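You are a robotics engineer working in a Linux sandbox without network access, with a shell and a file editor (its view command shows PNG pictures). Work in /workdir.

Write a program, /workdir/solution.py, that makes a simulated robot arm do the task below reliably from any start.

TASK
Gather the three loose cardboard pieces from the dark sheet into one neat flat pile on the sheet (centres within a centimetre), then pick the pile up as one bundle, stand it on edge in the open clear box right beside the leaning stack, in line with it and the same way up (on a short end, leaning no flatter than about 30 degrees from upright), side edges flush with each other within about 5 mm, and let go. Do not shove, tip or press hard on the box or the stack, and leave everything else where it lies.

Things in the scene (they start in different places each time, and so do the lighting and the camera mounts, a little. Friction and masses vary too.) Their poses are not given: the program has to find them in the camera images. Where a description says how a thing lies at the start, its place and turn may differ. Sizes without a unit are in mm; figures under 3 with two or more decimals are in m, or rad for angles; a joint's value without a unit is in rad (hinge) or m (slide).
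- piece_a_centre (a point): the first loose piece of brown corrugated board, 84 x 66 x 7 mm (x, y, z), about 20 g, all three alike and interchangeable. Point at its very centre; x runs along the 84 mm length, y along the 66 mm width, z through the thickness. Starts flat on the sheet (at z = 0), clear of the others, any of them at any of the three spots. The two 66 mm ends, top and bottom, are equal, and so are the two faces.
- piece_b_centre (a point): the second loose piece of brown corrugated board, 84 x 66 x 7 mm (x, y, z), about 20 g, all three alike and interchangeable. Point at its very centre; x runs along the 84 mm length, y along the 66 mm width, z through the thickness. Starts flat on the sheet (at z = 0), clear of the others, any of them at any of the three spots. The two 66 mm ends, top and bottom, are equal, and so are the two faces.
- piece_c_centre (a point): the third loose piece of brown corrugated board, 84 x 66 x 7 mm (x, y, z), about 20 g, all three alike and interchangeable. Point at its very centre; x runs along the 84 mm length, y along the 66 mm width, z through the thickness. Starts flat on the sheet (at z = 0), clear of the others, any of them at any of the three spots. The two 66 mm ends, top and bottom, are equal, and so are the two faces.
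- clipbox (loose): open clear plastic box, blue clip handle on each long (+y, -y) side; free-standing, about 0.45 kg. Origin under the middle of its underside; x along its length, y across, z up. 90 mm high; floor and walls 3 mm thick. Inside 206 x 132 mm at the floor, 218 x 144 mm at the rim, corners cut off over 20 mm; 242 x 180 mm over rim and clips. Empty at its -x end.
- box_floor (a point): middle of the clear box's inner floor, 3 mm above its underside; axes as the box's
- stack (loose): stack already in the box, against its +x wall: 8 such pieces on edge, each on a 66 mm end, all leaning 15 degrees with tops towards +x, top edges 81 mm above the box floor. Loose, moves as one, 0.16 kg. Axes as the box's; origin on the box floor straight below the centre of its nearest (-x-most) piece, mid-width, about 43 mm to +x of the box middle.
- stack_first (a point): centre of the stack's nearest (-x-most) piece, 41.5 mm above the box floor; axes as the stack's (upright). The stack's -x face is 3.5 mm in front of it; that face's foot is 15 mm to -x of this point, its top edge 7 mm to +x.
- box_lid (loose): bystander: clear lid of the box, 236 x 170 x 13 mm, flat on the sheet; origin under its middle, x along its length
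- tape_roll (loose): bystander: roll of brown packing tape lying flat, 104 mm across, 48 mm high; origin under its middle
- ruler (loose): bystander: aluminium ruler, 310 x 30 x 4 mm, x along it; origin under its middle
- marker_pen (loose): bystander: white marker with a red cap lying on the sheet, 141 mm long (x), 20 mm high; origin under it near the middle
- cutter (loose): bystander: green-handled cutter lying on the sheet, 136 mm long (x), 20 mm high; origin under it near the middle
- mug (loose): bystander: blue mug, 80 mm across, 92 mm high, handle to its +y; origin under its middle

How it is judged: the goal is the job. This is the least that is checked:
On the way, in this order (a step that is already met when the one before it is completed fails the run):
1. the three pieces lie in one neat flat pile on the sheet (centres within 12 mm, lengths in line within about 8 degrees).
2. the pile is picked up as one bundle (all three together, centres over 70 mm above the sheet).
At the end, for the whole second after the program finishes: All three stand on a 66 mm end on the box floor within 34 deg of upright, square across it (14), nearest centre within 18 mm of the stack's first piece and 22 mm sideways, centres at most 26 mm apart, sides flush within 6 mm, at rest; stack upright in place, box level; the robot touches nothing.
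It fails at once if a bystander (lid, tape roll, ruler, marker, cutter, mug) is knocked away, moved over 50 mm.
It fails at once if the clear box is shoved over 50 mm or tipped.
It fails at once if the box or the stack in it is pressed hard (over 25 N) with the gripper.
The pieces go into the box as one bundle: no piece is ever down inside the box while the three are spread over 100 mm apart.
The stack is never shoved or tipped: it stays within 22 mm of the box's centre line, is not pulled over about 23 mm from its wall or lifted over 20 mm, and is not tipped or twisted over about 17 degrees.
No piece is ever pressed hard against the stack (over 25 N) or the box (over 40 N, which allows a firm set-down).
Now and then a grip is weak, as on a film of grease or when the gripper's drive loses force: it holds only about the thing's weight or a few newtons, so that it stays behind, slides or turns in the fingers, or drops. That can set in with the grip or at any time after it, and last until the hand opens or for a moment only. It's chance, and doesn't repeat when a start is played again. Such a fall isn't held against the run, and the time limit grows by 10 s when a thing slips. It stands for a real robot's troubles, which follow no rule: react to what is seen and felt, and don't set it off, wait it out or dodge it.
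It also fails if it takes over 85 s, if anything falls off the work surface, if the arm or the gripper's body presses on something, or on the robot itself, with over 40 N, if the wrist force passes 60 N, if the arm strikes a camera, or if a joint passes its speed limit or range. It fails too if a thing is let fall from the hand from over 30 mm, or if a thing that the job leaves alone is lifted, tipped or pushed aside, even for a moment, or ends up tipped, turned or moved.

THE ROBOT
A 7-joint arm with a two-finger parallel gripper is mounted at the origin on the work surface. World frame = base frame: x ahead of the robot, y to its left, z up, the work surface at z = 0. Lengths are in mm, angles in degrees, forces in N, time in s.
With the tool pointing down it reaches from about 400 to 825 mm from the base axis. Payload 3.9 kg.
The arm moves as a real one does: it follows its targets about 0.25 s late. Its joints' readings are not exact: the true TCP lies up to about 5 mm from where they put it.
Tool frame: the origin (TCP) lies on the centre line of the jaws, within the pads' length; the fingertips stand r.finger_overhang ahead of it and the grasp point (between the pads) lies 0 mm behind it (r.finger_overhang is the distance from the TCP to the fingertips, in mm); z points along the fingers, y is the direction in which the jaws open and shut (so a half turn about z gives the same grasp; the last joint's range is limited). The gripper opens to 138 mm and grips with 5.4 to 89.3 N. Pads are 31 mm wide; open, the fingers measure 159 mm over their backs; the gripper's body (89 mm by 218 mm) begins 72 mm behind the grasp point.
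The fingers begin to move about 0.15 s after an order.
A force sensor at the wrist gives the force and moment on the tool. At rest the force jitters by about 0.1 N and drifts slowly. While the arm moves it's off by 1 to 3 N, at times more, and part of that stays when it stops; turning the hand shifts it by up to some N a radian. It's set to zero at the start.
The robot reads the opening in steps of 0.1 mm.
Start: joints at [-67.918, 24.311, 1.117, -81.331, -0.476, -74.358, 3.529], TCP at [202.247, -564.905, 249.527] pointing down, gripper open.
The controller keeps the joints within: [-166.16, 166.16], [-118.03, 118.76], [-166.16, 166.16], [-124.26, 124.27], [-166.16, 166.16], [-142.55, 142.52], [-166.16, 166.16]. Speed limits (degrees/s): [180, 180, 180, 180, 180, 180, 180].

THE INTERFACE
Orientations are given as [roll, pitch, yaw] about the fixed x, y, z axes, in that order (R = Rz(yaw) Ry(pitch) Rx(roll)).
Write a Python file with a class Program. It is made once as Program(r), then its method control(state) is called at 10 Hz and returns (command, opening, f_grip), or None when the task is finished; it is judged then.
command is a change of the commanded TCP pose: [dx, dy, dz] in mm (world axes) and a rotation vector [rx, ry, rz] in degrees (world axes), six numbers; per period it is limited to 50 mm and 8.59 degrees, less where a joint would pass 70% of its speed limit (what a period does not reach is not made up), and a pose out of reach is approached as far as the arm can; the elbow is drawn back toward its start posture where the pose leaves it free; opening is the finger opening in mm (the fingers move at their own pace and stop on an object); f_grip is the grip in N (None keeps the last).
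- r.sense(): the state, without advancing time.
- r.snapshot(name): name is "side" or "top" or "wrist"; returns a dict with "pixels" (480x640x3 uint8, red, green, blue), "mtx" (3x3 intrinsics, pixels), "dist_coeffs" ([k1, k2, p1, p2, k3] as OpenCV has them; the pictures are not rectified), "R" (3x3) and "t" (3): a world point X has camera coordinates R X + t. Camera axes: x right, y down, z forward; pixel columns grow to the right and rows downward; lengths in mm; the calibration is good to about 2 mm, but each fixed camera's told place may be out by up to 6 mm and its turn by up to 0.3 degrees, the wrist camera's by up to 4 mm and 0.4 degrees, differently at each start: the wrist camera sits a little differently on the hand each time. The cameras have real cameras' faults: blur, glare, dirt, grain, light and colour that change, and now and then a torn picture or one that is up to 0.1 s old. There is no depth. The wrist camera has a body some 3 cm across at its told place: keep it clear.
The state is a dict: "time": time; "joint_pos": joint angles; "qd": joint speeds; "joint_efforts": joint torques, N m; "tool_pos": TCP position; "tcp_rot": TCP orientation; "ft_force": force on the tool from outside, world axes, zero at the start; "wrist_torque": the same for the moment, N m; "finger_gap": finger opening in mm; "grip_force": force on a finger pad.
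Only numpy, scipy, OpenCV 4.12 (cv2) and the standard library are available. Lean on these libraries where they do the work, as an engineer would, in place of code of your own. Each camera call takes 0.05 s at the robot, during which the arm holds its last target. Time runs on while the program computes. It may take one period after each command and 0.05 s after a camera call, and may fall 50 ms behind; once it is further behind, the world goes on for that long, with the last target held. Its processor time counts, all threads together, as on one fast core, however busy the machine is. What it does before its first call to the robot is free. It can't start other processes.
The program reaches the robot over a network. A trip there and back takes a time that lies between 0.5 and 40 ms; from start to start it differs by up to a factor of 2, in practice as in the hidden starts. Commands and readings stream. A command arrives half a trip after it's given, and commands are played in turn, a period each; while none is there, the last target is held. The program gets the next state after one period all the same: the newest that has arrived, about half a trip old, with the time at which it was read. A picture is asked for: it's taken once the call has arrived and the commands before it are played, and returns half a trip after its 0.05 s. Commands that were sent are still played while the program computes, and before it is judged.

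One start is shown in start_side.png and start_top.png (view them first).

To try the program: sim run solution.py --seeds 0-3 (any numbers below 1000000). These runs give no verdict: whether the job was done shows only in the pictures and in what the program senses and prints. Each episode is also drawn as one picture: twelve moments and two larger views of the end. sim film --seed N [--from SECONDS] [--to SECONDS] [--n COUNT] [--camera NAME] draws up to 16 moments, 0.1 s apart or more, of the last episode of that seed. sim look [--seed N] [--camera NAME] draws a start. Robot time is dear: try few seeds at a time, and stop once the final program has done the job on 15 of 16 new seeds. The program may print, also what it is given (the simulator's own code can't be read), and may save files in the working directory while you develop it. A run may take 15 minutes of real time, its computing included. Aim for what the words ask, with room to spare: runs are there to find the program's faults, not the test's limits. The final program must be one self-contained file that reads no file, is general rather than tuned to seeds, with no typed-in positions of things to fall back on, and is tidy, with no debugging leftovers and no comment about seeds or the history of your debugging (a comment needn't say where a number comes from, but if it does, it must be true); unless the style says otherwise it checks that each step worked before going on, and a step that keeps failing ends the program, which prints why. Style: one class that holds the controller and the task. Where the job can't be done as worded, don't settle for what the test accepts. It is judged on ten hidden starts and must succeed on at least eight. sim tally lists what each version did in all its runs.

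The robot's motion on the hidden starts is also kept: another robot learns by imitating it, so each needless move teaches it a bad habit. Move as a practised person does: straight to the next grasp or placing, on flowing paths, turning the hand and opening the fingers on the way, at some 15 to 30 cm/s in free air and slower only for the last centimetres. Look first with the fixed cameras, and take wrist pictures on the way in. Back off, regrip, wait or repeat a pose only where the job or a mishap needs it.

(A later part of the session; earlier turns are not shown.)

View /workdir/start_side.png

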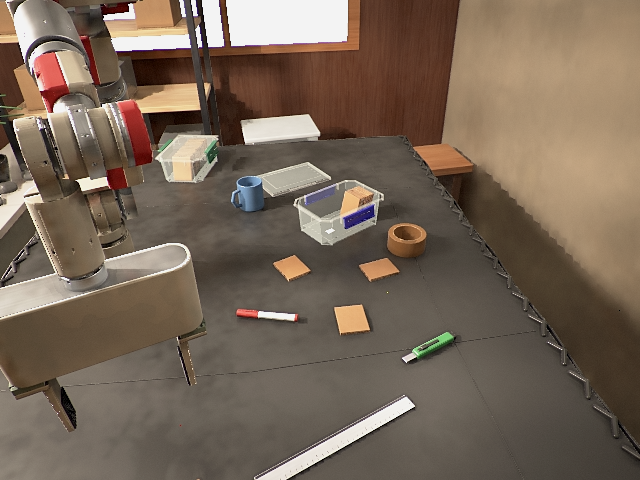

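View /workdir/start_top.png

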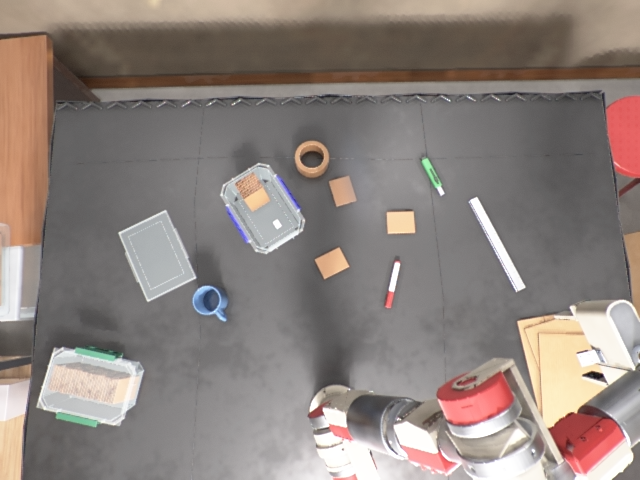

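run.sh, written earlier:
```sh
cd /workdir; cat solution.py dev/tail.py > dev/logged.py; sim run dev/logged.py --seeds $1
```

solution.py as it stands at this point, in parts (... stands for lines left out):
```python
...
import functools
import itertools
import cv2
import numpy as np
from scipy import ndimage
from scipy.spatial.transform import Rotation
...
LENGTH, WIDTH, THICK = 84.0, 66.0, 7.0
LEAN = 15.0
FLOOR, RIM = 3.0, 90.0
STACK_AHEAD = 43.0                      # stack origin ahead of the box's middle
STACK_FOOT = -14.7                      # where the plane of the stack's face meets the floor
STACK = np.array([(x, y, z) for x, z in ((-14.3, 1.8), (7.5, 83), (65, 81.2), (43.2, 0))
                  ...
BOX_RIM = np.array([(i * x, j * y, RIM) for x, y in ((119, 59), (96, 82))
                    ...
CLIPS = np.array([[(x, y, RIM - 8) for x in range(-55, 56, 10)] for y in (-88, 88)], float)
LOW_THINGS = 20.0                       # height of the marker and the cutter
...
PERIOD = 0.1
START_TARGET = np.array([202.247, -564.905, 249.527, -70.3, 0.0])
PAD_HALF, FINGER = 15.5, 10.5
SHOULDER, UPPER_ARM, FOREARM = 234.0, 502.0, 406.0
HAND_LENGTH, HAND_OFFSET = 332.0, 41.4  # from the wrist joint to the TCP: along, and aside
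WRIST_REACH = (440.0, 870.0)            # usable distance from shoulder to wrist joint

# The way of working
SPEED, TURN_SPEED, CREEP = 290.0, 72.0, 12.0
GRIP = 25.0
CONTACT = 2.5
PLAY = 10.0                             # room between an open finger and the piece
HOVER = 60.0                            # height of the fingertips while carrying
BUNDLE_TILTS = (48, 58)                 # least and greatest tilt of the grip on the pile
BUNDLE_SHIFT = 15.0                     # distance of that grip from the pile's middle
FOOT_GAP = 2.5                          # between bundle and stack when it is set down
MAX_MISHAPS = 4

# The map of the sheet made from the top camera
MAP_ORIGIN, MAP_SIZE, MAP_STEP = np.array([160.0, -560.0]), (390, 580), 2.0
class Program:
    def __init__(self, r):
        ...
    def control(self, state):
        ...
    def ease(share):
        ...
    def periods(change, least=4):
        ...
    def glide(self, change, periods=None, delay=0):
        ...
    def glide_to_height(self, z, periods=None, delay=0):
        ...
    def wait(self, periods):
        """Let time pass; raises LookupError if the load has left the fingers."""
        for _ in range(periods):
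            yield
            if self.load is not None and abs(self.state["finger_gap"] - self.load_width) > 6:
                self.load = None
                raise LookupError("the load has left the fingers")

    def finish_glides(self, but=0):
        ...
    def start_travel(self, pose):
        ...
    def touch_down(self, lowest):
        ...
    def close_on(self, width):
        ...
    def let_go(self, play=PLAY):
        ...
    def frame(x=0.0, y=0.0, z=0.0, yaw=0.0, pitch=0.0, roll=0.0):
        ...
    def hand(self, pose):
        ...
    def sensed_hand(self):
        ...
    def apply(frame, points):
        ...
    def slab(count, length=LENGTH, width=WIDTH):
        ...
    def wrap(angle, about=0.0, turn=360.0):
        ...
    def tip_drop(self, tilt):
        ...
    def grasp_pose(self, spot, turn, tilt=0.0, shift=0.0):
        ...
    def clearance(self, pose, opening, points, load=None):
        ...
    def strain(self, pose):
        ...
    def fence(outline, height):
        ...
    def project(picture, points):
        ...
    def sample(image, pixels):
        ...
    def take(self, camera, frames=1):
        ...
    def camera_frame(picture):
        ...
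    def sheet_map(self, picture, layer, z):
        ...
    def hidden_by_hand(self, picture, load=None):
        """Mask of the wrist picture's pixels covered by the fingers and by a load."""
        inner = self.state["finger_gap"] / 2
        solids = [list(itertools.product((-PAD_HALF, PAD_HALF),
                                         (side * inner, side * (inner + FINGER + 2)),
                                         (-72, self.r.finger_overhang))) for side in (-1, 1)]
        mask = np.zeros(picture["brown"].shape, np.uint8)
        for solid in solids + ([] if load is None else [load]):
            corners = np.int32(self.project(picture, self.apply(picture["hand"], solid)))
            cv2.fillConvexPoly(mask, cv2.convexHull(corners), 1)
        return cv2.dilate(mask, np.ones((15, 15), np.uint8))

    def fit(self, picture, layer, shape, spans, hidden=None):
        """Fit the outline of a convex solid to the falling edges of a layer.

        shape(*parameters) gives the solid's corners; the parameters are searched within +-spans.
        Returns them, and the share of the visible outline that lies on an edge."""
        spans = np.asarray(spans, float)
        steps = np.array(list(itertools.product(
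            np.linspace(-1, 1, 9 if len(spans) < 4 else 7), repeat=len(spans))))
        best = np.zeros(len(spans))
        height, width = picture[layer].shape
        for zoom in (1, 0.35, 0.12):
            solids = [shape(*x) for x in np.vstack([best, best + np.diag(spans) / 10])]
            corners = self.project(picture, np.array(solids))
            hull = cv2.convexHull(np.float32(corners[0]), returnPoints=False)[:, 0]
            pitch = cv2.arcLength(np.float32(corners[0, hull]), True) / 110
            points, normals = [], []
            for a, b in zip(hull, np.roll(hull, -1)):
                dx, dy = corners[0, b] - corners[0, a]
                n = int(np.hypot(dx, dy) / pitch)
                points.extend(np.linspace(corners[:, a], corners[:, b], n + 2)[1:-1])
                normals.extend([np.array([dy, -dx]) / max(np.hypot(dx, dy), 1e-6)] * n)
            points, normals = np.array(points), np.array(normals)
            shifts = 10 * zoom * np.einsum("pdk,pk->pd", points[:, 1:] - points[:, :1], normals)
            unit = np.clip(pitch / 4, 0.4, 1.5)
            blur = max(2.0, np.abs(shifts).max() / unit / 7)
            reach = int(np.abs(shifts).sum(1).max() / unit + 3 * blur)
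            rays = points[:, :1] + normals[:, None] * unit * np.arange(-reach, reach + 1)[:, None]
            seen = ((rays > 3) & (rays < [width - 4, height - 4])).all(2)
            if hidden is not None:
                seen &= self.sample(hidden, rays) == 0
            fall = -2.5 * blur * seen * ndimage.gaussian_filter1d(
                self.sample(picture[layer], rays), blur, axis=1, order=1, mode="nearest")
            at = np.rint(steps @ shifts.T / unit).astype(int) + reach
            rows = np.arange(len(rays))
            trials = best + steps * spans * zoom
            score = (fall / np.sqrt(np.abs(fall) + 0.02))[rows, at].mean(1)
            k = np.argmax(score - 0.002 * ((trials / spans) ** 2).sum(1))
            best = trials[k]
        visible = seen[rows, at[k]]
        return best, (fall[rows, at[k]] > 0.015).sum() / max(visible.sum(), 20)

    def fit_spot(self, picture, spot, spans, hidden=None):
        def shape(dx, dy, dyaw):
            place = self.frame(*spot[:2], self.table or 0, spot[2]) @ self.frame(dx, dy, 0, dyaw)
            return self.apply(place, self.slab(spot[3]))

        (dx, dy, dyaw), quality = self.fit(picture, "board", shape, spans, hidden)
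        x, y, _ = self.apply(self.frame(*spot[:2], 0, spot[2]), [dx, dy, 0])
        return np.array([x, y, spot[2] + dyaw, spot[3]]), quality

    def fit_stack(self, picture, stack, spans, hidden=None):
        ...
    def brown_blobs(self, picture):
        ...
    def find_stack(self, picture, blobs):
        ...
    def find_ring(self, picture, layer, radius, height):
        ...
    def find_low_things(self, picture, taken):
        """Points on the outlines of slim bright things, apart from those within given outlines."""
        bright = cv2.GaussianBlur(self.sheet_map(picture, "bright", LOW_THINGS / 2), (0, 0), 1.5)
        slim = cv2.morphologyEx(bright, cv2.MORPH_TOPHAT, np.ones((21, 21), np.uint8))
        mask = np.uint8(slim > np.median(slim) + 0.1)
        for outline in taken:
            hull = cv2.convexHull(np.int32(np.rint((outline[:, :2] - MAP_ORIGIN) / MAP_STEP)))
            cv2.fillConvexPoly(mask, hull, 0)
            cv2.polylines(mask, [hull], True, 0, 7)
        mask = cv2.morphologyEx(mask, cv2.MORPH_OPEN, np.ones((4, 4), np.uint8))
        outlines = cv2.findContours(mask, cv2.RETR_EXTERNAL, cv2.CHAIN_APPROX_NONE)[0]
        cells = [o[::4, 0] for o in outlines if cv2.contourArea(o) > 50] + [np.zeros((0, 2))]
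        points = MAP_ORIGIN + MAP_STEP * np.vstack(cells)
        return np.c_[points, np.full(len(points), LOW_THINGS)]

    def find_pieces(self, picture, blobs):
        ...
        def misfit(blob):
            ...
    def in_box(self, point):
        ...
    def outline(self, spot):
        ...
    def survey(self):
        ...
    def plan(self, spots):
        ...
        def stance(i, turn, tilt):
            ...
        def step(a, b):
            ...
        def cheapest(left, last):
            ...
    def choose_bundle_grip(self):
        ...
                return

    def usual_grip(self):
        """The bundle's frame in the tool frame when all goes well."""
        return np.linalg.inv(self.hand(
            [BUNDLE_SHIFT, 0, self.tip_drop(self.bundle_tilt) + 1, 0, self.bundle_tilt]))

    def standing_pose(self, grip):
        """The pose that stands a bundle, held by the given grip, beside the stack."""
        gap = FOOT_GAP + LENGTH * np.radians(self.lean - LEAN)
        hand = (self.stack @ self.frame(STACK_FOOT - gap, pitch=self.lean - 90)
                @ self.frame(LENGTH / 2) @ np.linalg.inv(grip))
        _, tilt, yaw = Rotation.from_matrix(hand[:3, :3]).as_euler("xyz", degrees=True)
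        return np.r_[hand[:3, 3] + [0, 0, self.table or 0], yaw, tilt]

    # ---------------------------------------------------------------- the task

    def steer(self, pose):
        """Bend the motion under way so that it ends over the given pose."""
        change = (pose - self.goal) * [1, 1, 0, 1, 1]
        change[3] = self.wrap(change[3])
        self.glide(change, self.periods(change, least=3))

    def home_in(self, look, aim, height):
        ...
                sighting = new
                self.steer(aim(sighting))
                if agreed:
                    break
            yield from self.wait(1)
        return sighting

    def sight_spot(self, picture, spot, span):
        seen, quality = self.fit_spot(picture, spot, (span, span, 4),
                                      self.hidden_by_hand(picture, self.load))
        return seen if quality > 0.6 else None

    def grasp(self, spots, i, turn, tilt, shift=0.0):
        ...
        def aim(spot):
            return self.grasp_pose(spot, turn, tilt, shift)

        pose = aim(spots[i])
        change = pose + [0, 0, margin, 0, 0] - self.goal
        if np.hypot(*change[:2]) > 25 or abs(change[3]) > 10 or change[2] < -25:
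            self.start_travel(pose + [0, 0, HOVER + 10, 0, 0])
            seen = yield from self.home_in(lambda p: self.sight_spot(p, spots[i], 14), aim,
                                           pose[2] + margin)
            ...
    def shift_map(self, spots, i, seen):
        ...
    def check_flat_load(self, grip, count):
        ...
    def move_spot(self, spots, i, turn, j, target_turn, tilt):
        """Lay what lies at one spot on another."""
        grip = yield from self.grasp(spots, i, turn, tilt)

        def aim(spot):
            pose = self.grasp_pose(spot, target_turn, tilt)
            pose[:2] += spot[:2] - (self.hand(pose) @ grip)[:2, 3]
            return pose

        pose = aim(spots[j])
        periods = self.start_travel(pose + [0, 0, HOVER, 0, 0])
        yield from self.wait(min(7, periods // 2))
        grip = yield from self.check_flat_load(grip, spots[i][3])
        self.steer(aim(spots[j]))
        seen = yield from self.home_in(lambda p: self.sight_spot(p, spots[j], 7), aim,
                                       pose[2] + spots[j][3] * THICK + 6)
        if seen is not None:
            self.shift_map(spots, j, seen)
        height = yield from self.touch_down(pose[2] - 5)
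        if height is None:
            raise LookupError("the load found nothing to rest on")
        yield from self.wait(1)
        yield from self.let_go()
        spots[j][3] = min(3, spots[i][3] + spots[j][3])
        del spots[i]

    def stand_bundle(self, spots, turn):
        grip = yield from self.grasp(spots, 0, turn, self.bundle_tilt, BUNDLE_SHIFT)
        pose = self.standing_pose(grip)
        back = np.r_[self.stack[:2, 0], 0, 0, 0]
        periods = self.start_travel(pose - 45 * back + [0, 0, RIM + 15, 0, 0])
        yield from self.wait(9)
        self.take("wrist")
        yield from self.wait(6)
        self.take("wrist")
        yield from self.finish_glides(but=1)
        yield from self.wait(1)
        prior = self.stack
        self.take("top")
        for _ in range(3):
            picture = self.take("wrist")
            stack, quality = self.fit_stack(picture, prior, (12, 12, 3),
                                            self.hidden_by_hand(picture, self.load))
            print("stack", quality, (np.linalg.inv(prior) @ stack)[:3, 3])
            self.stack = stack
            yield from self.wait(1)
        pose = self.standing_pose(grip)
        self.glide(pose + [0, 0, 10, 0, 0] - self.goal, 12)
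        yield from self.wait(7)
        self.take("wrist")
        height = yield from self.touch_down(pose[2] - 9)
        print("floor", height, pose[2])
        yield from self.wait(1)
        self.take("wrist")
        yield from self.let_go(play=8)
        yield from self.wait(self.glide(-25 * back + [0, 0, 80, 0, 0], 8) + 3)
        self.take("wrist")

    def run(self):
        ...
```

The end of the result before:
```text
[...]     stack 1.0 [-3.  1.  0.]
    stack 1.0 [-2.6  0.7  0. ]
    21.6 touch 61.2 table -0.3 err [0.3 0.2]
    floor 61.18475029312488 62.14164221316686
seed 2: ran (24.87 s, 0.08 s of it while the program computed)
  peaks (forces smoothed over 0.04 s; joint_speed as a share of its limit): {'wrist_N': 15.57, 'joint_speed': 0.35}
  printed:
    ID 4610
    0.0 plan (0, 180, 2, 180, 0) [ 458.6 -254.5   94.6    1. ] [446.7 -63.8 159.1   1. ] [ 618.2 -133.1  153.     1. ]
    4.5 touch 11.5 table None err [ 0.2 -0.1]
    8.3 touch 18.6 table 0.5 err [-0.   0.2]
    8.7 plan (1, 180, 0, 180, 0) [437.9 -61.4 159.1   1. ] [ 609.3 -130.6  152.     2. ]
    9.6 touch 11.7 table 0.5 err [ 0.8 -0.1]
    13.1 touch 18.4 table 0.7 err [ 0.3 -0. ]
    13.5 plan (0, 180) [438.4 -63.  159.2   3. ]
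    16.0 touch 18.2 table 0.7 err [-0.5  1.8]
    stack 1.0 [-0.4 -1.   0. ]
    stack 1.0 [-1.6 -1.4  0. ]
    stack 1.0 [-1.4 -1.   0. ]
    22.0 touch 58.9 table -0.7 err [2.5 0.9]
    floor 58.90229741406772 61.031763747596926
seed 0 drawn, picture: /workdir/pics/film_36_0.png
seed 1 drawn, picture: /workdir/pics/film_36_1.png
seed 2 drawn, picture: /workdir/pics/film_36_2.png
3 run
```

```bash
cd /workdir; python3 -m dev.show 1861 0.1 99 m3.png; python3 -m dev.show 4546;python3 -m dev.show 4610 0.1 99 m2.png
```

View /workdir/m3.png

View /workdir/m.png

View /workdir/m2.png

View /workdir/pics/film_36_1.png

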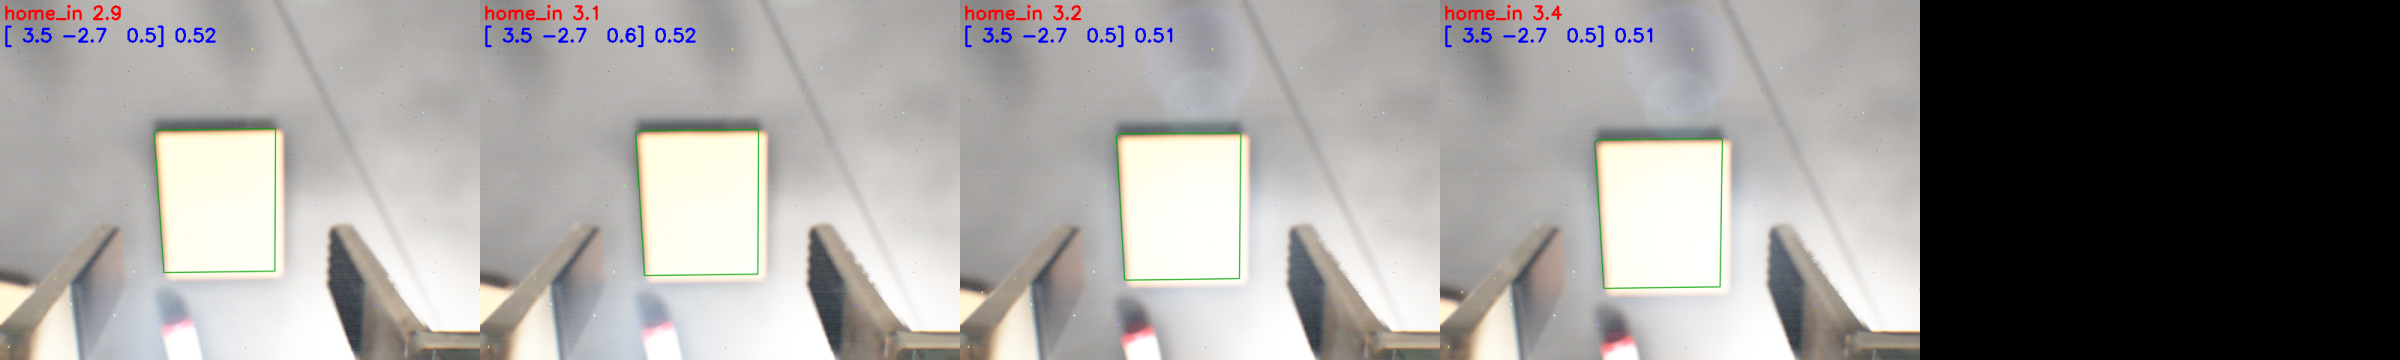

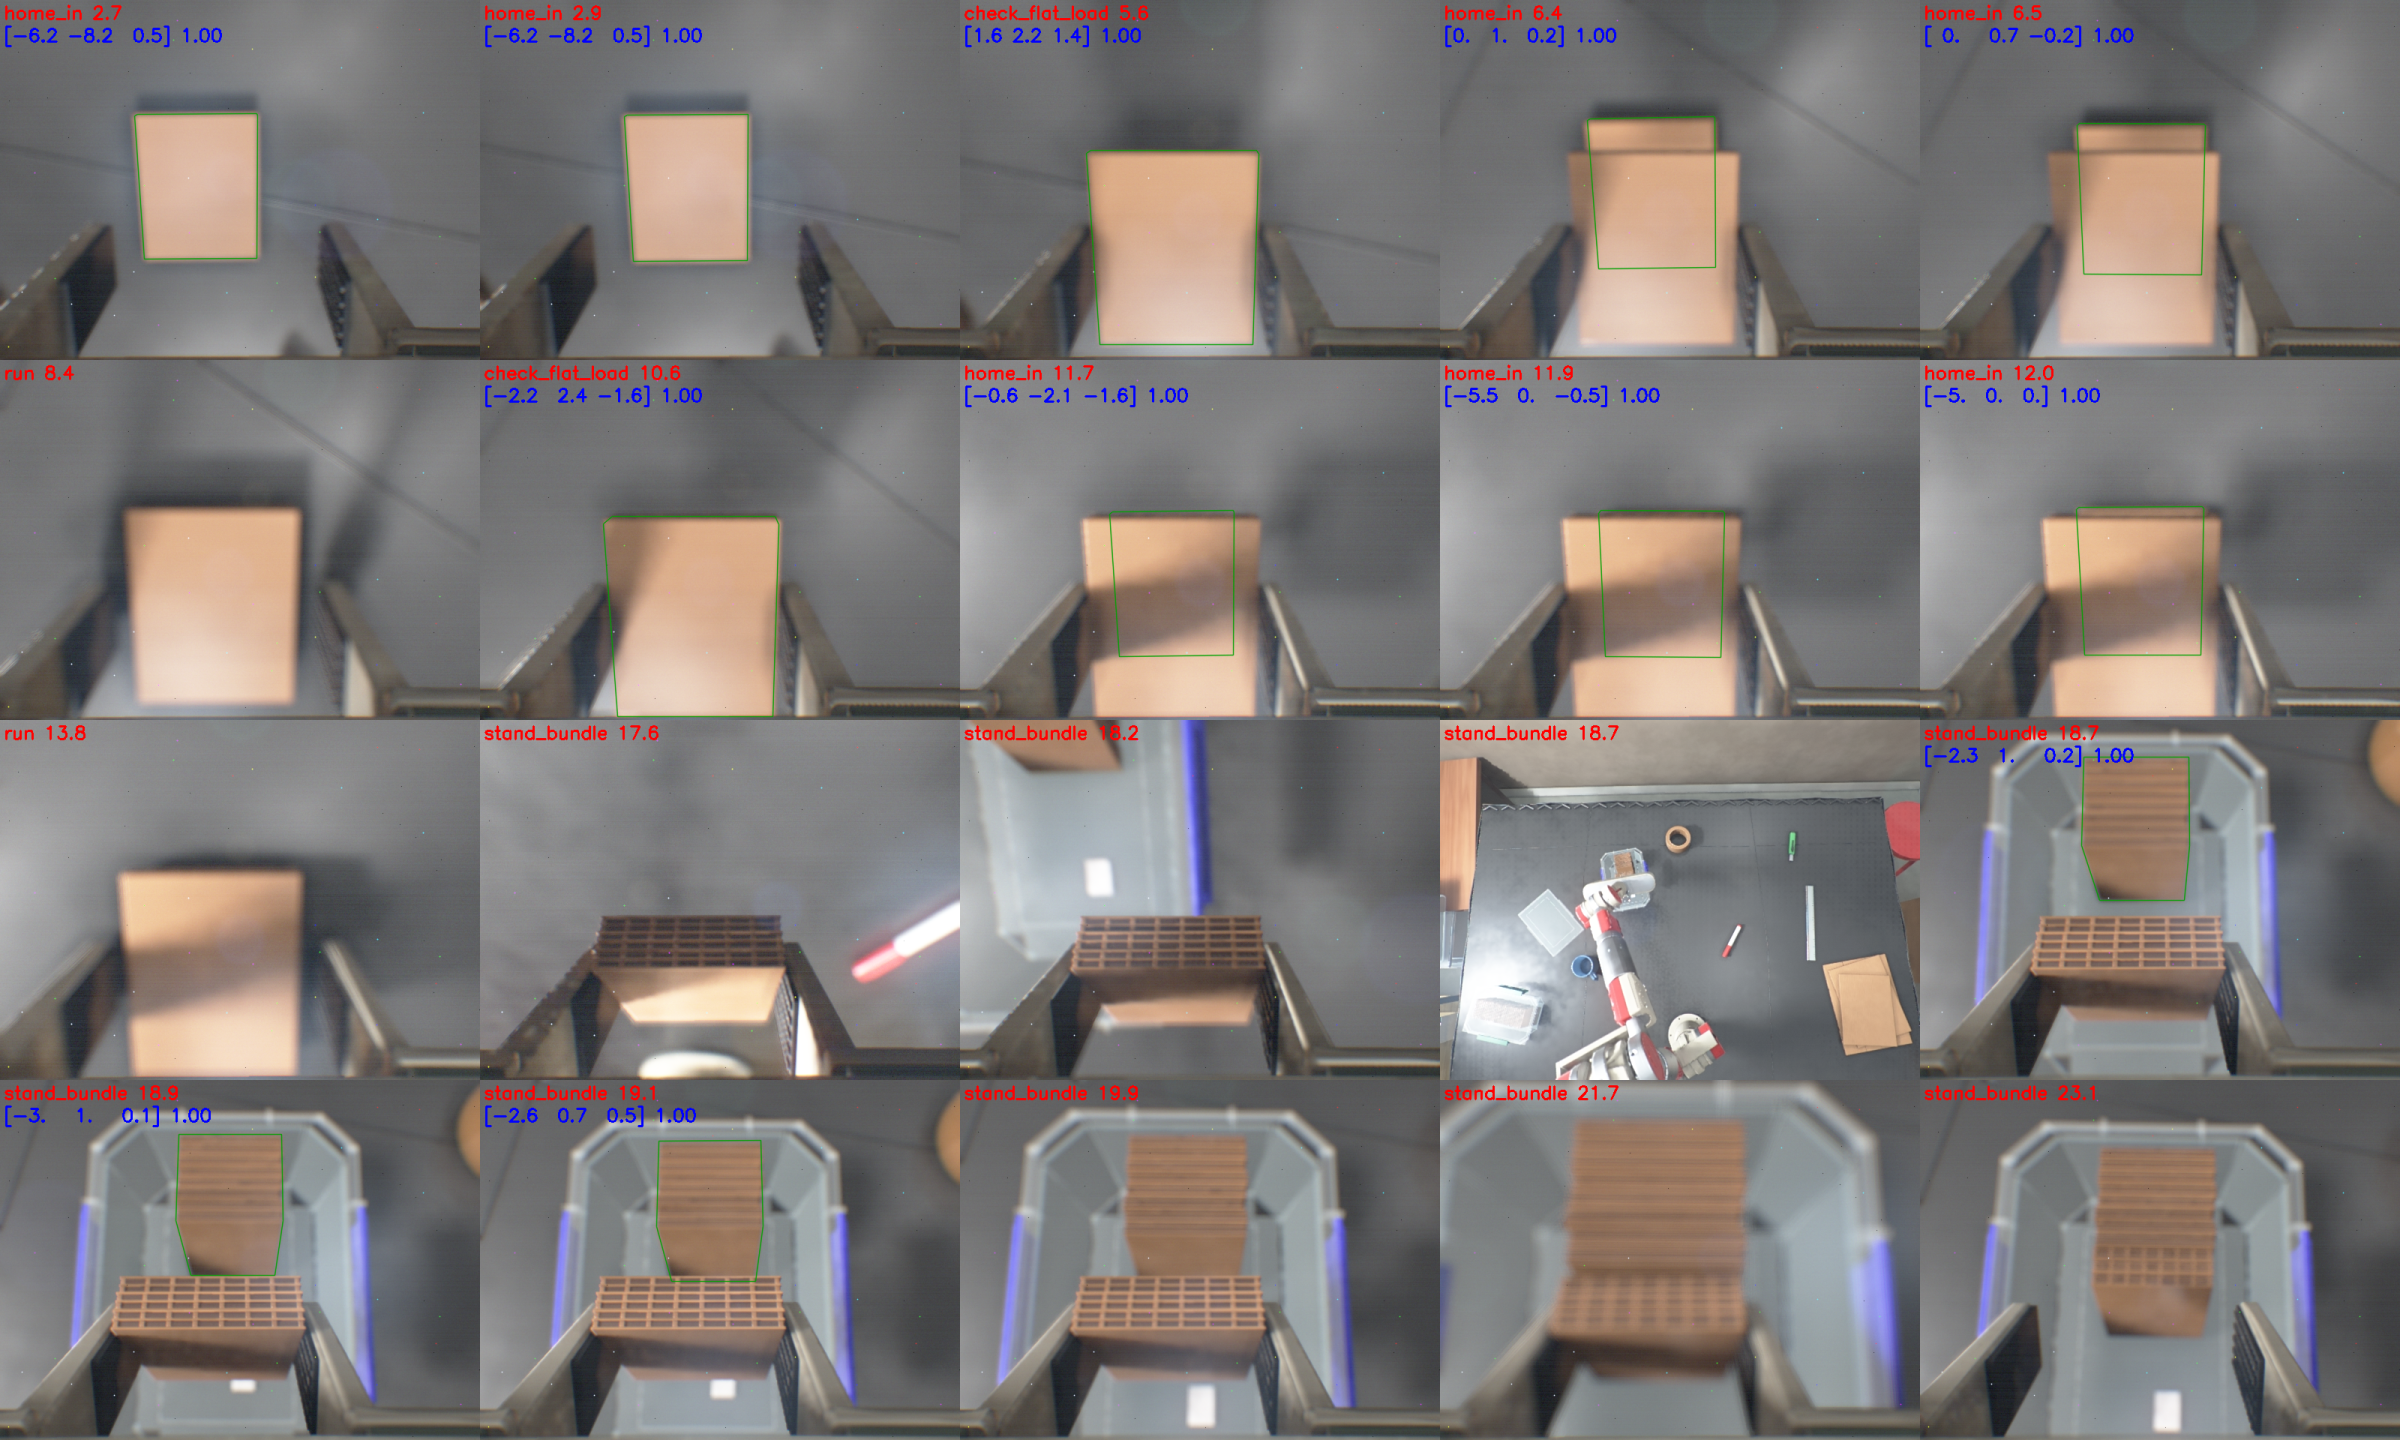

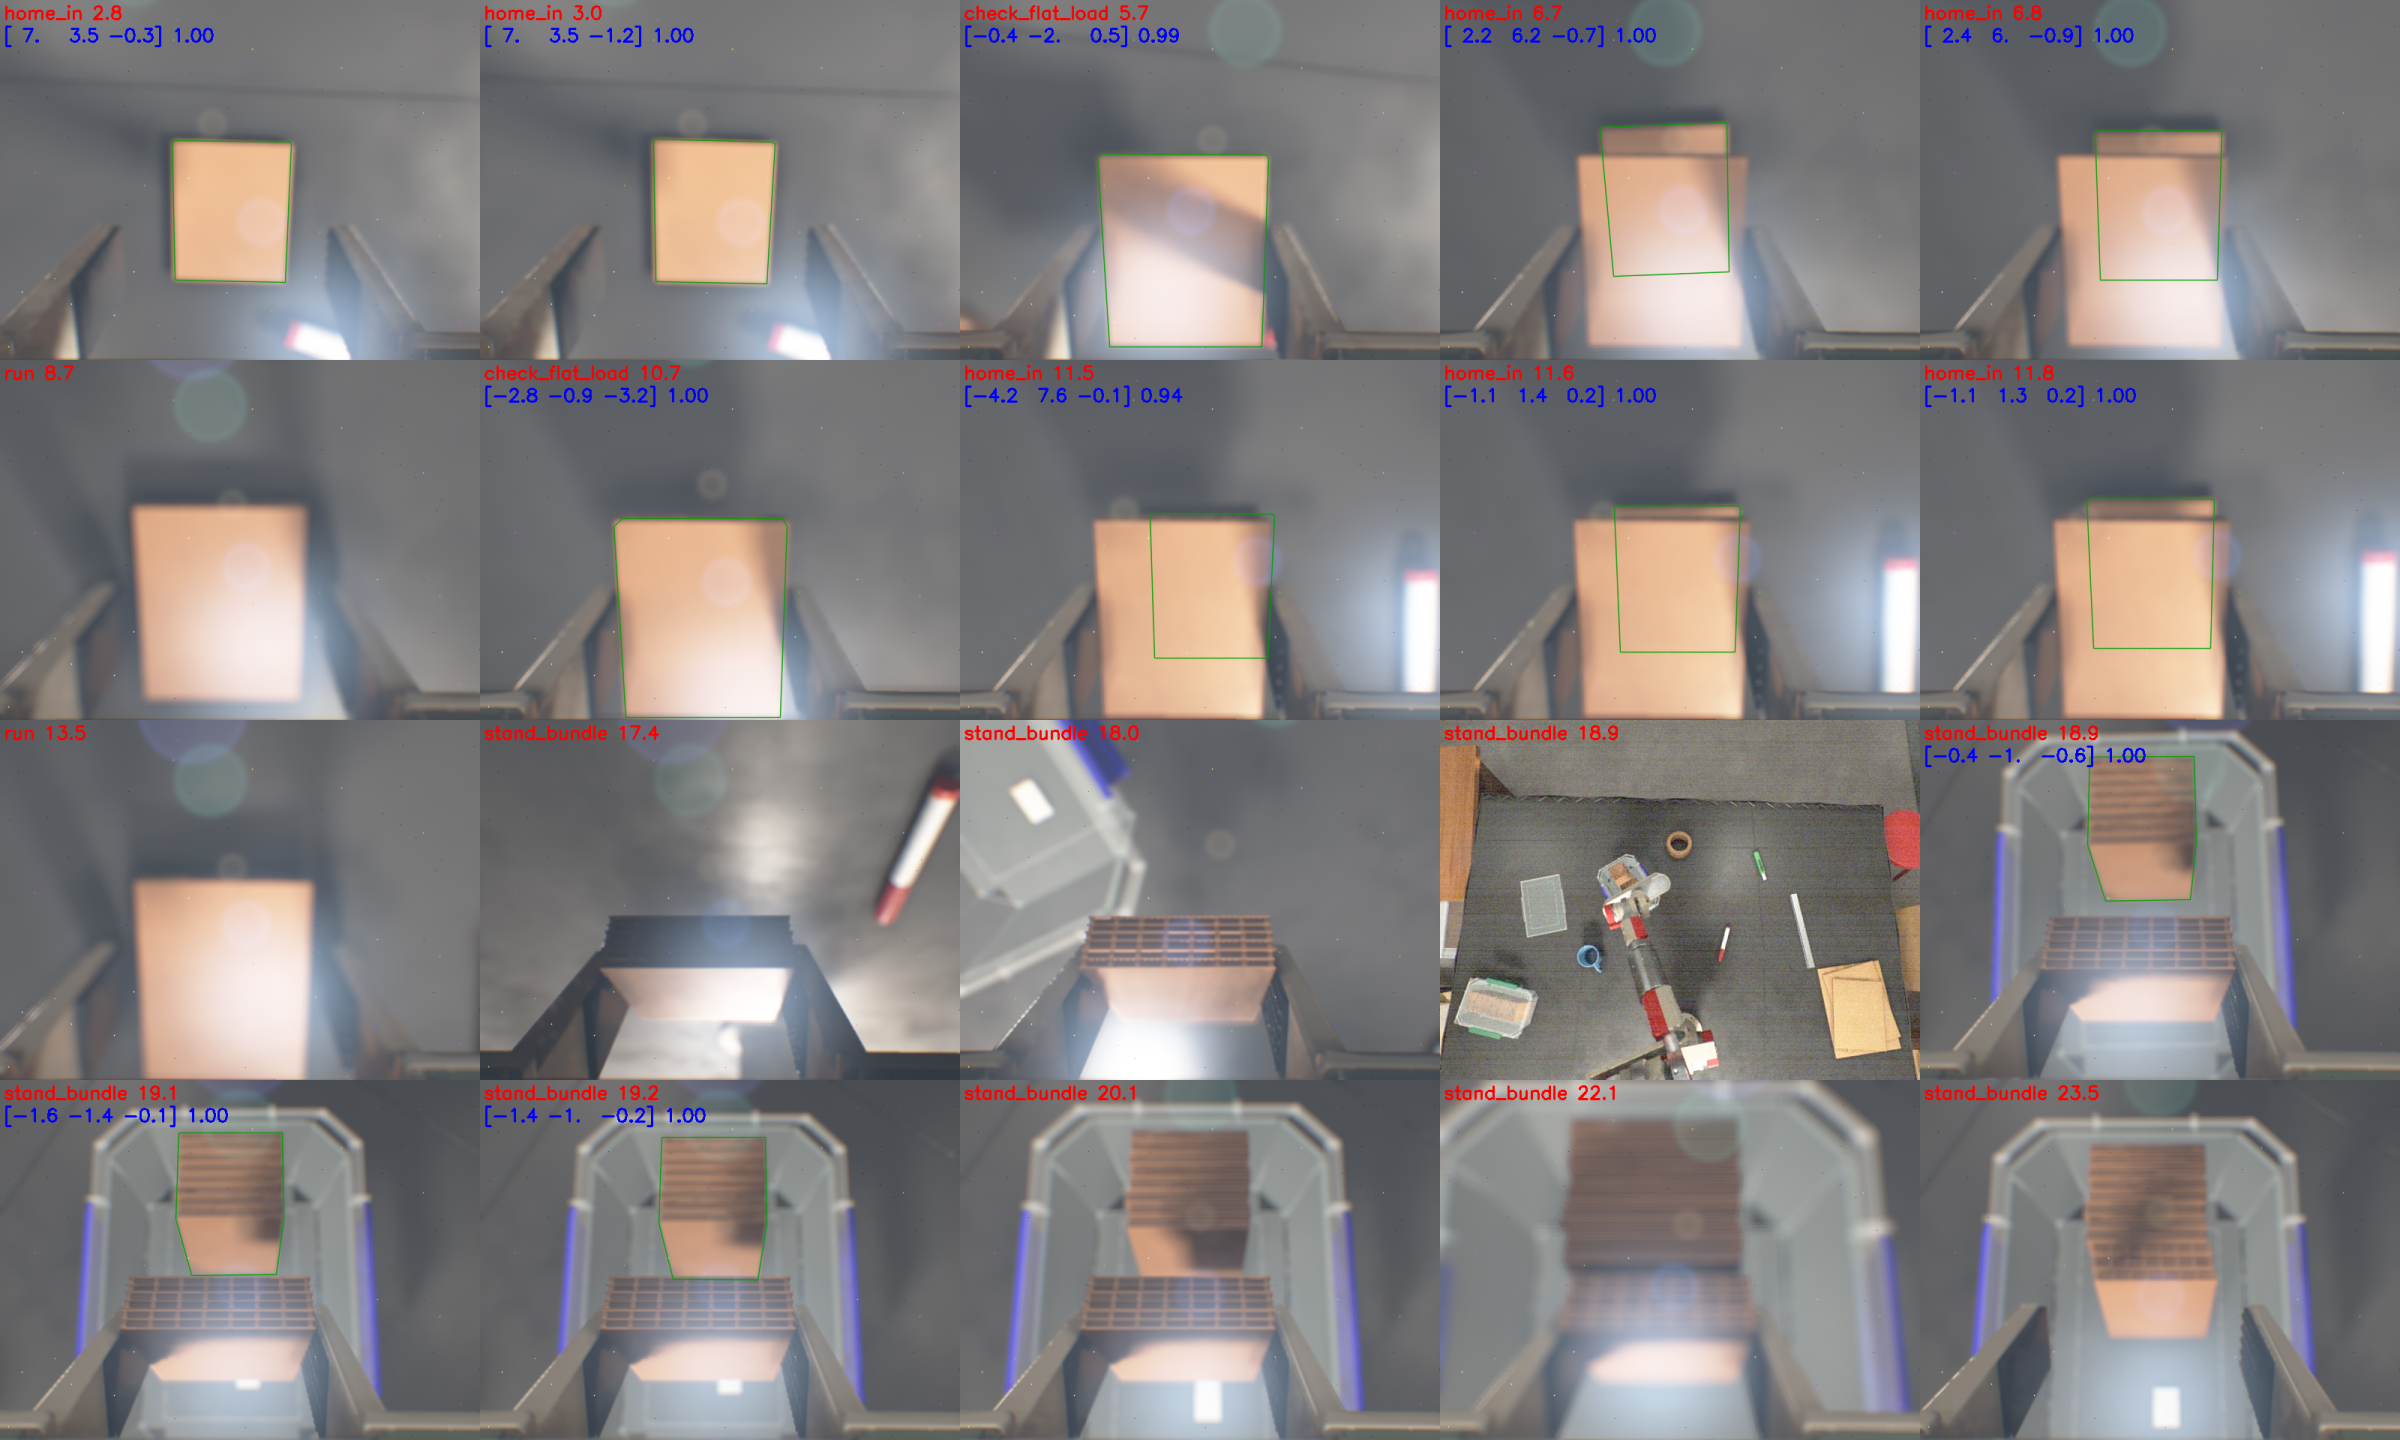

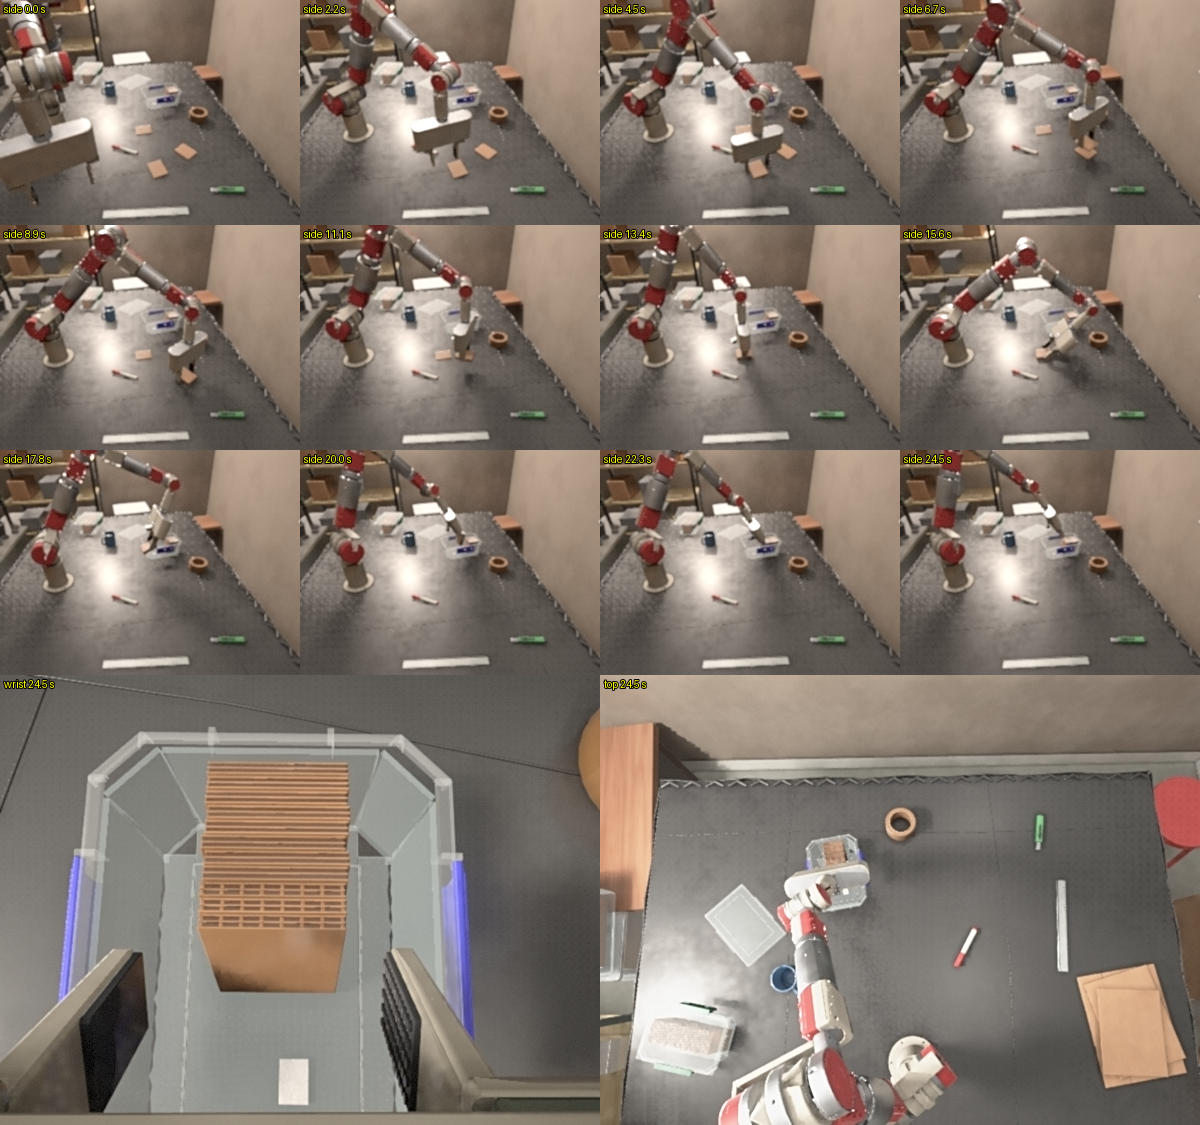

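```bash
cd /workdir; python3 - <<'E'
s=open('solution.py').read()
def rep(a,b):
    global s
    assert s.count(a)>=1,a
    s=s.replace(a,b)
def between(a,b,new):
    global s
    i=s.index(a);j=s.index(b,i);s=s[:i]+new+s[j:]
rep("LookupError","InterruptedError")
rep("np.ones((15, 15), np.uint8))","np.ones((21, 21), np.uint8))")
between("    def fit(self","    def fit_spot",'''    def fit(self, picture, layer, shape, spans, hidden=None):
        """Fit the outline of a convex solid to the falling edges of a layer.

        shape(*parameters) gives the solid's corners; the parameters are searched within +-spans.
        Glare and blur swell an outline, so an even swelling is fitted along with them.
        Returns the parameters, and the share of the visible outline that lies on an edge."""
        spans = np.r_[spans, 3.0 if "hand" in picture else 0.5]
        counts = [9 if len(spans) < 5 else 5] * (len(spans) - 1) + [3]
        steps = np.stack(np.meshgrid(*[np.linspace(-1, 1, n) for n in counts]), -1)
        steps = steps.reshape(-1, len(spans))
        best = np.zeros(len(spans))
        height, width = picture[layer].shape
        for zoom in (1, 0.5, 0.25, 0.1):
            nudged = np.vstack([best, best + np.diag(spans) / 10])
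            corners = self.project(picture, np.array([shape(*x[:-1]) for x in nudged]))
            hull = cv2.convexHull(np.float32(corners[0]), returnPoints=False)[:, 0]
            pitch = cv2.arcLength(np.float32(corners[0, hull]), True) / 110
            points, normals = [], []
            for a, b in zip(hull, np.roll(hull, -1)):
                dx, dy = corners[0, b] - corners[0, a]
                n = int(np.hypot(dx, dy) / pitch)
                points.extend(np.linspace(corners[:, a], corners[:, b], n + 2)[1:-1])
                normals.extend([np.array([dy, -dx]) / max(np.hypot(dx, dy), 1e-6)] * n)
            normals = np.array(normals)[:, None]
            points = np.array(points) + normals * nudged[:, -1:]
            unit = np.clip(pitch / 4, 0.4, 1.5)
            shifts = 10 * zoom / unit * ((points[:, 1:] - points[:, :1]) * normals).sum(2)
            blur = max(2.0, np.abs(shifts).max() / (counts[0] - 2))
            reach = int(np.abs(shifts).sum(1).max() + 3 * blur)
            rays = points[:, :1] + normals * unit * np.arange(-reach, reach + 1)[:, None]
            seen = ((rays > 3) & (rays < [width - 4, height - 4])).all(2)
            if hidden is not None:
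                seen &= self.sample(hidden, rays) == 0
            slope = -np.gradient(self.sample(picture[layer], rays), axis=1)
            fall = 2.5 * blur * ndimage.gaussian_filter1d(slope * seen, blur, axis=1)
            at = np.rint(steps @ shifts.T).astype(int) + reach
            rows = np.arange(len(rays))
            trials = best + steps * spans * zoom
            score = (fall / np.sqrt(np.abs(fall) + 0.02))[rows, at].mean(1)
            k = np.argmax(score - 0.002 * ((trials / spans) ** 2).sum(1))
            best = trials[k]
        visible = seen[rows, at[k]]
        return best[:-1], (visible & (fall[rows, at[k]] > 0.012)).sum() / max(visible.sum(), 25)

''')
between("    def steer(","    def sight_spot",'''    def steer(self, old, new):
        """Bend the motion under way by the difference between two poses."""
        change = new - old
        change[3] = self.wrap(change[3])
        self.glide(change, self.periods(change, least=4))

    def home_in(self, look, aim, pose, margin):
        """At the end of a travel, sink to a margin above a pose, steering by wrist pictures.

        look(picture) returns a sighting or None; aim(sighting) returns the pose to head for.
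        Pictures are taken until two agree, since one may be torn or late."""
        yield from self.finish_glides(but=1)
        change = pose + [0, 0, margin, 0, 0] - self.goal
        self.glide(change, self.periods(change, least=9), delay=1)
        yield from self.wait(2)
        sighting = None
        for _ in range(4):
            new = look(self.take("wrist"))
            if new is not None:
                agreed = sighting is not None and np.hypot(*(aim(new) - pose)[:2]) < 2
                self.steer(pose, aim(new))
                sighting, pose = new, aim(new)
                if agreed:
                    break
            yield from self.wait(1)
        return sighting

''')
rep('''self.sight_spot(p, spots[i], 14), aim,
                                           pose[2] + margin)''','''self.sight_spot(p, spots[i], 14),
                                           aim, pose, margin)''')
rep('''        periods = self.start_travel(pose + [0, 0, HOVER, 0, 0])
''','''        behind = self.frame(yaw=pose[3])[:2, 0] * -PEEK
        periods = self.start_travel(pose + [*behind, HOVER, 0, 0])
''')
rep('''        self.steer(aim(spots[j]))
        seen = yield from self.home_in(lambda p: self.sight_spot(p, spots[j], 7), aim,
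                                       pose[2] + spots[j][3] * THICK + 6)''','''        seen = yield from self.home_in(lambda p: self.sight_spot(p, spots[j], 9),
                                       aim, aim(spots[j]), spots[j][3] * THICK + 4)''')
rep("BUNDLE_TILTS = ","PEEK = 15.0                             # a load stays this far back, to leave its target in view\nBUNDLE_TILTS = ")
between("        periods = self.start_travel(pose - 45","        height = yield from self.touch_down(pose[2] - 9)",'''        periods = self.start_travel(pose - 50 * back + [0, 0, RIM + 15, 0, 0])
        yield from self.wait(7)
        self.take("wrist")
        yield from self.wait(4)
        self.take("wrist")
        yield from self.wait(4)
        self.take("wrist")

        def look(picture):
            stack, quality = self.fit_stack(picture, self.stack, (12, 12, 3),
                                            self.hidden_by_hand(picture, self.load))
            return stack if quality > 0.6 else None

        seen = yield from self.home_in(look, lambda stack: self.standing_pose(grip, stack), pose, 8)
        if seen is not None:
            self.stack = seen
''')
rep("def standing_pose(self, grip):","def standing_pose(self, grip, stack=None):")
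rep("        hand = (self.stack @","        stack = self.stack if stack is None else stack\n        hand = (stack @")
open('solution.py','w').write(s)
E
OMP_NUM_THREADS=1 python3 -m dev.t_survey | cut -c1-110 | awk '$2!=4'; bash dev/run.sh 0,3-9 | grep -v drawn
```

```text
seed 0: ran (24.17 s, 0.12 s of it while the program computed)
  peaks (forces smoothed over 0.04 s; joint_speed as a share of its limit): {'wrist_N': 22.72, 'joint_speed': 0.33}
  printed:
    ID 1861
    0.0 plan (0, 180, 2, 180, 0) [ 465.7 -244.   155.6    1. ] [459.2 -66.2 139.9   1. ] [ 626.1 -113.8  152.6    1. ]
    4.7 touch 11.5 table None err [-0.1  0.1]
    8.1 touch 18.6 table 0.5 err [ 0.4 -1.9]
    8.5 plan (1, 180, 0, 180, 0) [452.9 -63.7 139.9   1. ] [ 619.8 -111.4  153.5    2. ]
    9.6 touch 11.6 table 0.5 err [ 1.  -0.4]
    13.1 touch 18.4 table 0.6 err [ 0.3 -0. ]
    13.5 plan (0, 180) [452.9 -63.7 140.8   3. ]
    15.9 touch 18.1 table 0.6 err [-0.3  2.2]
    21.2 touch 58.0 table -0.7 err [0.7 0.4]
    floor 57.96468343500334 60.586840204200975
seed 3: ran (24.67 s, 0.11 s of it while the program computed)
  peaks (forces smoothed over 0.04 s; joint_speed as a share of its limit): {'wrist_N': 20.65, 'joint_speed': 0.36}
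  printed:
    ID 9488
    0.0 plan (0, 180, 2, 180, 0) [ 423.5 -239.8   88.     1. ] [481.6 -69.4 181.3   1. ] [ 622.2 -101.8  103.5    1. ]
    4.7 touch 11.4 table None err [ 0.2 -0.1]
    8.4 touch 18.6 table 0.4 err [-0.  -2.1]
    8.8 plan (1, 180, 0, 180, 0) [481.3 -60.9 181.3   1. ] [621.9 -93.3 103.5   2. ]
    9.9 touch 11.7 table 0.4 err [ 1.6 -0.1]
    13.9 touch 18.5 table 0.7 err [0.4 0.1]
    14.3 plan (0, 180) [481.5 -63.6 181.5   3. ]
    16.7 touch 18.3 table 0.7 err [-0.   1.1]
    21.8 touch 61.9 table -0.6 err [-0.5  2.2]
    floor 61.902179949536375 61.733164050283406
seed 4: stopped at 8.74 s: the program stopped with an error, or used up its computing time (8.74 s, 0.1 s of it while the program computed)
  peaks (forces smoothed over 0.04 s; joint_speed as a share of its limit): {'wrist_N': 12.83, 'joint_speed': 0.23}
  printed:
    Traceback (most recent call last):
      File "/workdir/dev/logged.py", line 730, in control
        out=super().control(st)
      File "/workdir/dev/logged.py", line 74, in control
        next(self.task)
        ~~~~^^^^^^^^^^^
      File "/workdir/dev/logged.py", line 700, in run
        yield from self.move_spot(spots, *self.plan(spots))
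      File "/workdir/dev/logged.py", line 644, in move_spot
        grip = yield from self.grasp(spots, i, turn, tilt)
               ^^^^^^^^^^^^^^^^^^^^^^^^^^^^^^^^^^^^^^^^^^^
      File "/workdir/dev/logged.py", line 606, in grasp
        raise InterruptedError("a finger has landed on something")
    InterruptedError: a finger has landed on something
    ID 5877
    0.0 plan (2, 180, 0, 180, 0) [ 650.  -252.6  178.6    1. ] [ 511.8 -172.9   52.6    1. ] [ 362.8 -317.3  104.     1. ]
    4.0 touch 11.5 table None err [ 0.1 -0.1]
    8.0 touch 18.9 table 0.5 err [2.8 5.6]
    8.4 plan (0, 180, 1, 0, 0) [ 658.5 -250.   178.4    2. ] [ 520.3 -170.3   52.6    1. ]
    8.7 touch 18.9 table 0.5 err [-0.7 -1.1]
seed 5: ran (23.95 s, 0.11 s of it while the program computed)
  peaks (forces smoothed over 0.04 s; joint_speed as a share of its limit): {'wrist_N': 25.82, 'joint_speed': 0.36}
  printed:
    ID 7217
    0.0 plan (1, 180, 0, 0, 0) [538.3 -51.6  65.2   1. ] [ 474.4 -278.1  158.2    1. ] [432.1  11.9  93.    1. ]
    4.5 touch 11.6 table None err [0.1 0. ]
    8.8 touch 18.5 table 0.6 err [-0.7 -3.6]
    9.2 plan (0, 0, 1, 0, 0) [544.  -48.6  65.2   2. ] [437.8  14.8  93.    1. ]
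    10.3 touch 11.6 table 0.6 err [-0.2 -0.4]
    13.4 touch 18.4 table 0.6 err [ 0.4 -0. ]
    13.8 plan (0, 0) [437.4  16.5  93.2   3. ]
    16.2 touch 18.2 table 0.6 err [ 0.4 -1. ]
    21.0 touch 65.4 table -0.6 err [-0.1  0.3]
    floor 65.36574584676171 60.551176917781234
seed 6: ran (25.34 s, 0.1 s of it while the program computed)
  peaks (forces smoothed over 0.04 s; joint_speed as a share of its limit): {'wrist_N': 24.9, 'joint_speed': 0.36}
  printed:
    ID 303
    0.0 plan (0, 180, 1, 0, 0) [450.4 -65.5 119.4   1. ] [ 626.5 -173.6    4.9    1. ] [ 469.1 -261.7   28.     1. ]
    5.4 touch 11.3 table None err [ 0.1 -0. ]
    9.3 touch 18.6 table 0.3 err [-0.3 -1.8]
    9.7 plan (0, 0, 1, 0, 0) [ 628.  -169.7    5.3    2. ] [ 470.5 -257.8   28.     1. ]
    10.7 touch 11.7 table 0.3 err [0.  0.1]
    14.0 touch 20.6 table 0.7 err [0.2 0.3]
    14.4 plan (0, 0) [ 471.  -258.5   28.1    3. ]
    16.8 touch 18.6 table 0.7 err [-1.  -0.6]
    22.4 touch 59.5 table -0.3 err [0.8 1.2]
    floor 59.505628363928686 60.35850898554396
seed 7: ran (23.64 s, 0.1 s of it while the program computed)
  peaks (forces smoothed over 0.04 s; joint_speed as a share of its limit): {'wrist_N': 22.4, 'joint_speed': 0.36}
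  printed:
    ID 5617
    0.0 plan (1, 180, 2, 180, 0) [453.4 -36.3 162.6   1. ] [ 441.6 -248.1  163.6    1. ] [ 632.4 -148.2  172.3    1. ]
    4.5 touch 11.5 table None err [-0.3  0.2]
    7.9 touch 18.7 table 0.5 err [ 0.1 -0. ]
    8.3 plan (1, 180, 0, 180, 0) [453.7 -32.  162.6   1. ] [ 632.7 -143.9  172.4    2. ]
    9.4 touch 11.7 table 0.5 err [ 0.3 -0. ]
    13.1 touch 18.4 table 0.7 err [ 0.7 -0.5]
    13.5 plan (0, 180) [454.8 -32.5 163.4   3. ]
    15.9 touch 18.2 table 0.7 err [-0.6  0.5]
    20.7 touch 60.7 table -0.7 err [0.5 0.2]
    floor 60.70705208197705 61.24241061604109
seed 8: ran (24.68 s, 0.12 s of it while the program computed)
  peaks (forces smoothed over 0.04 s; joint_speed as a share of its limit): {'wrist_N': 21.01, 'joint_speed': 0.4}
  printed:
    ID 3169
    0.0 plan (0, 180, 1, 180, 0) [ 481.3 -255.2  160.6    1. ] [ 596.2 -155.6  122.5    1. ] [455.6 -78.2  74.1   1. ]
    4.7 touch 11.5 table None err [-0.1  0.1]
    8.0 touch 18.6 table 0.5 err [ 0.5 -0.1]
    8.4 plan (0, 180, 1, 180, 0) [ 596.2 -147.2  122.4    2. ] [455.7 -69.8  74.1   1. ]
    9.5 touch 11.5 table 0.5 err [ 0.6 -0. ]
    13.0 touch 18.3 table 0.5 err [ 0.3 -0.7]
    13.4 plan (0, 180) [457.9 -70.7  74.3   3. ]
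    15.8 touch 18.2 table 0.5 err [-0.6  0.9]
    21.8 touch 59.2 table -0.6 err [0.2 0.5]
    floor 59.1942044675895 60.95786146232874
seed 9: ran (23.34 s, 0.11 s of it while the program computed)
  peaks (forces smoothed over 0.04 s; joint_speed as a share of its limit): {'wrist_N': 16.93, 'joint_speed': 0.42}
  printed:
    ID 2741
    0.0 plan (2, 180, 0, 180, 0) [ 489.  -224.7  133.     1. ] [431.   -6.7 144.6   1. ] [ 391.1 -310.9  171.3    1. ]
    4.1 touch 11.6 table None err [-0.4  0.4]
    7.4 touch 18.4 table 0.6 err [0.5 0. ]
    7.8 plan (0, 180, 1, 180, 20) [ 483.  -225.5  133.4    2. ] [425.   -7.5 144.6   1. ]
    9.6 touch 15.4 table 0.6 err [0.4 2.5]
    13.0 touch 24.3 table -0.2 err [-1.9  0.2]
    13.4 plan (0, 180) [421.5  -8.1 145.2   3. ]
    15.4 touch 18.3 table -0.2 err [-0.1  5.1]
    20.4 touch 60.1 table -0.6 err [1.1 0.5]
    floor 60.13347184516378 60.92048688844777
8 run
```

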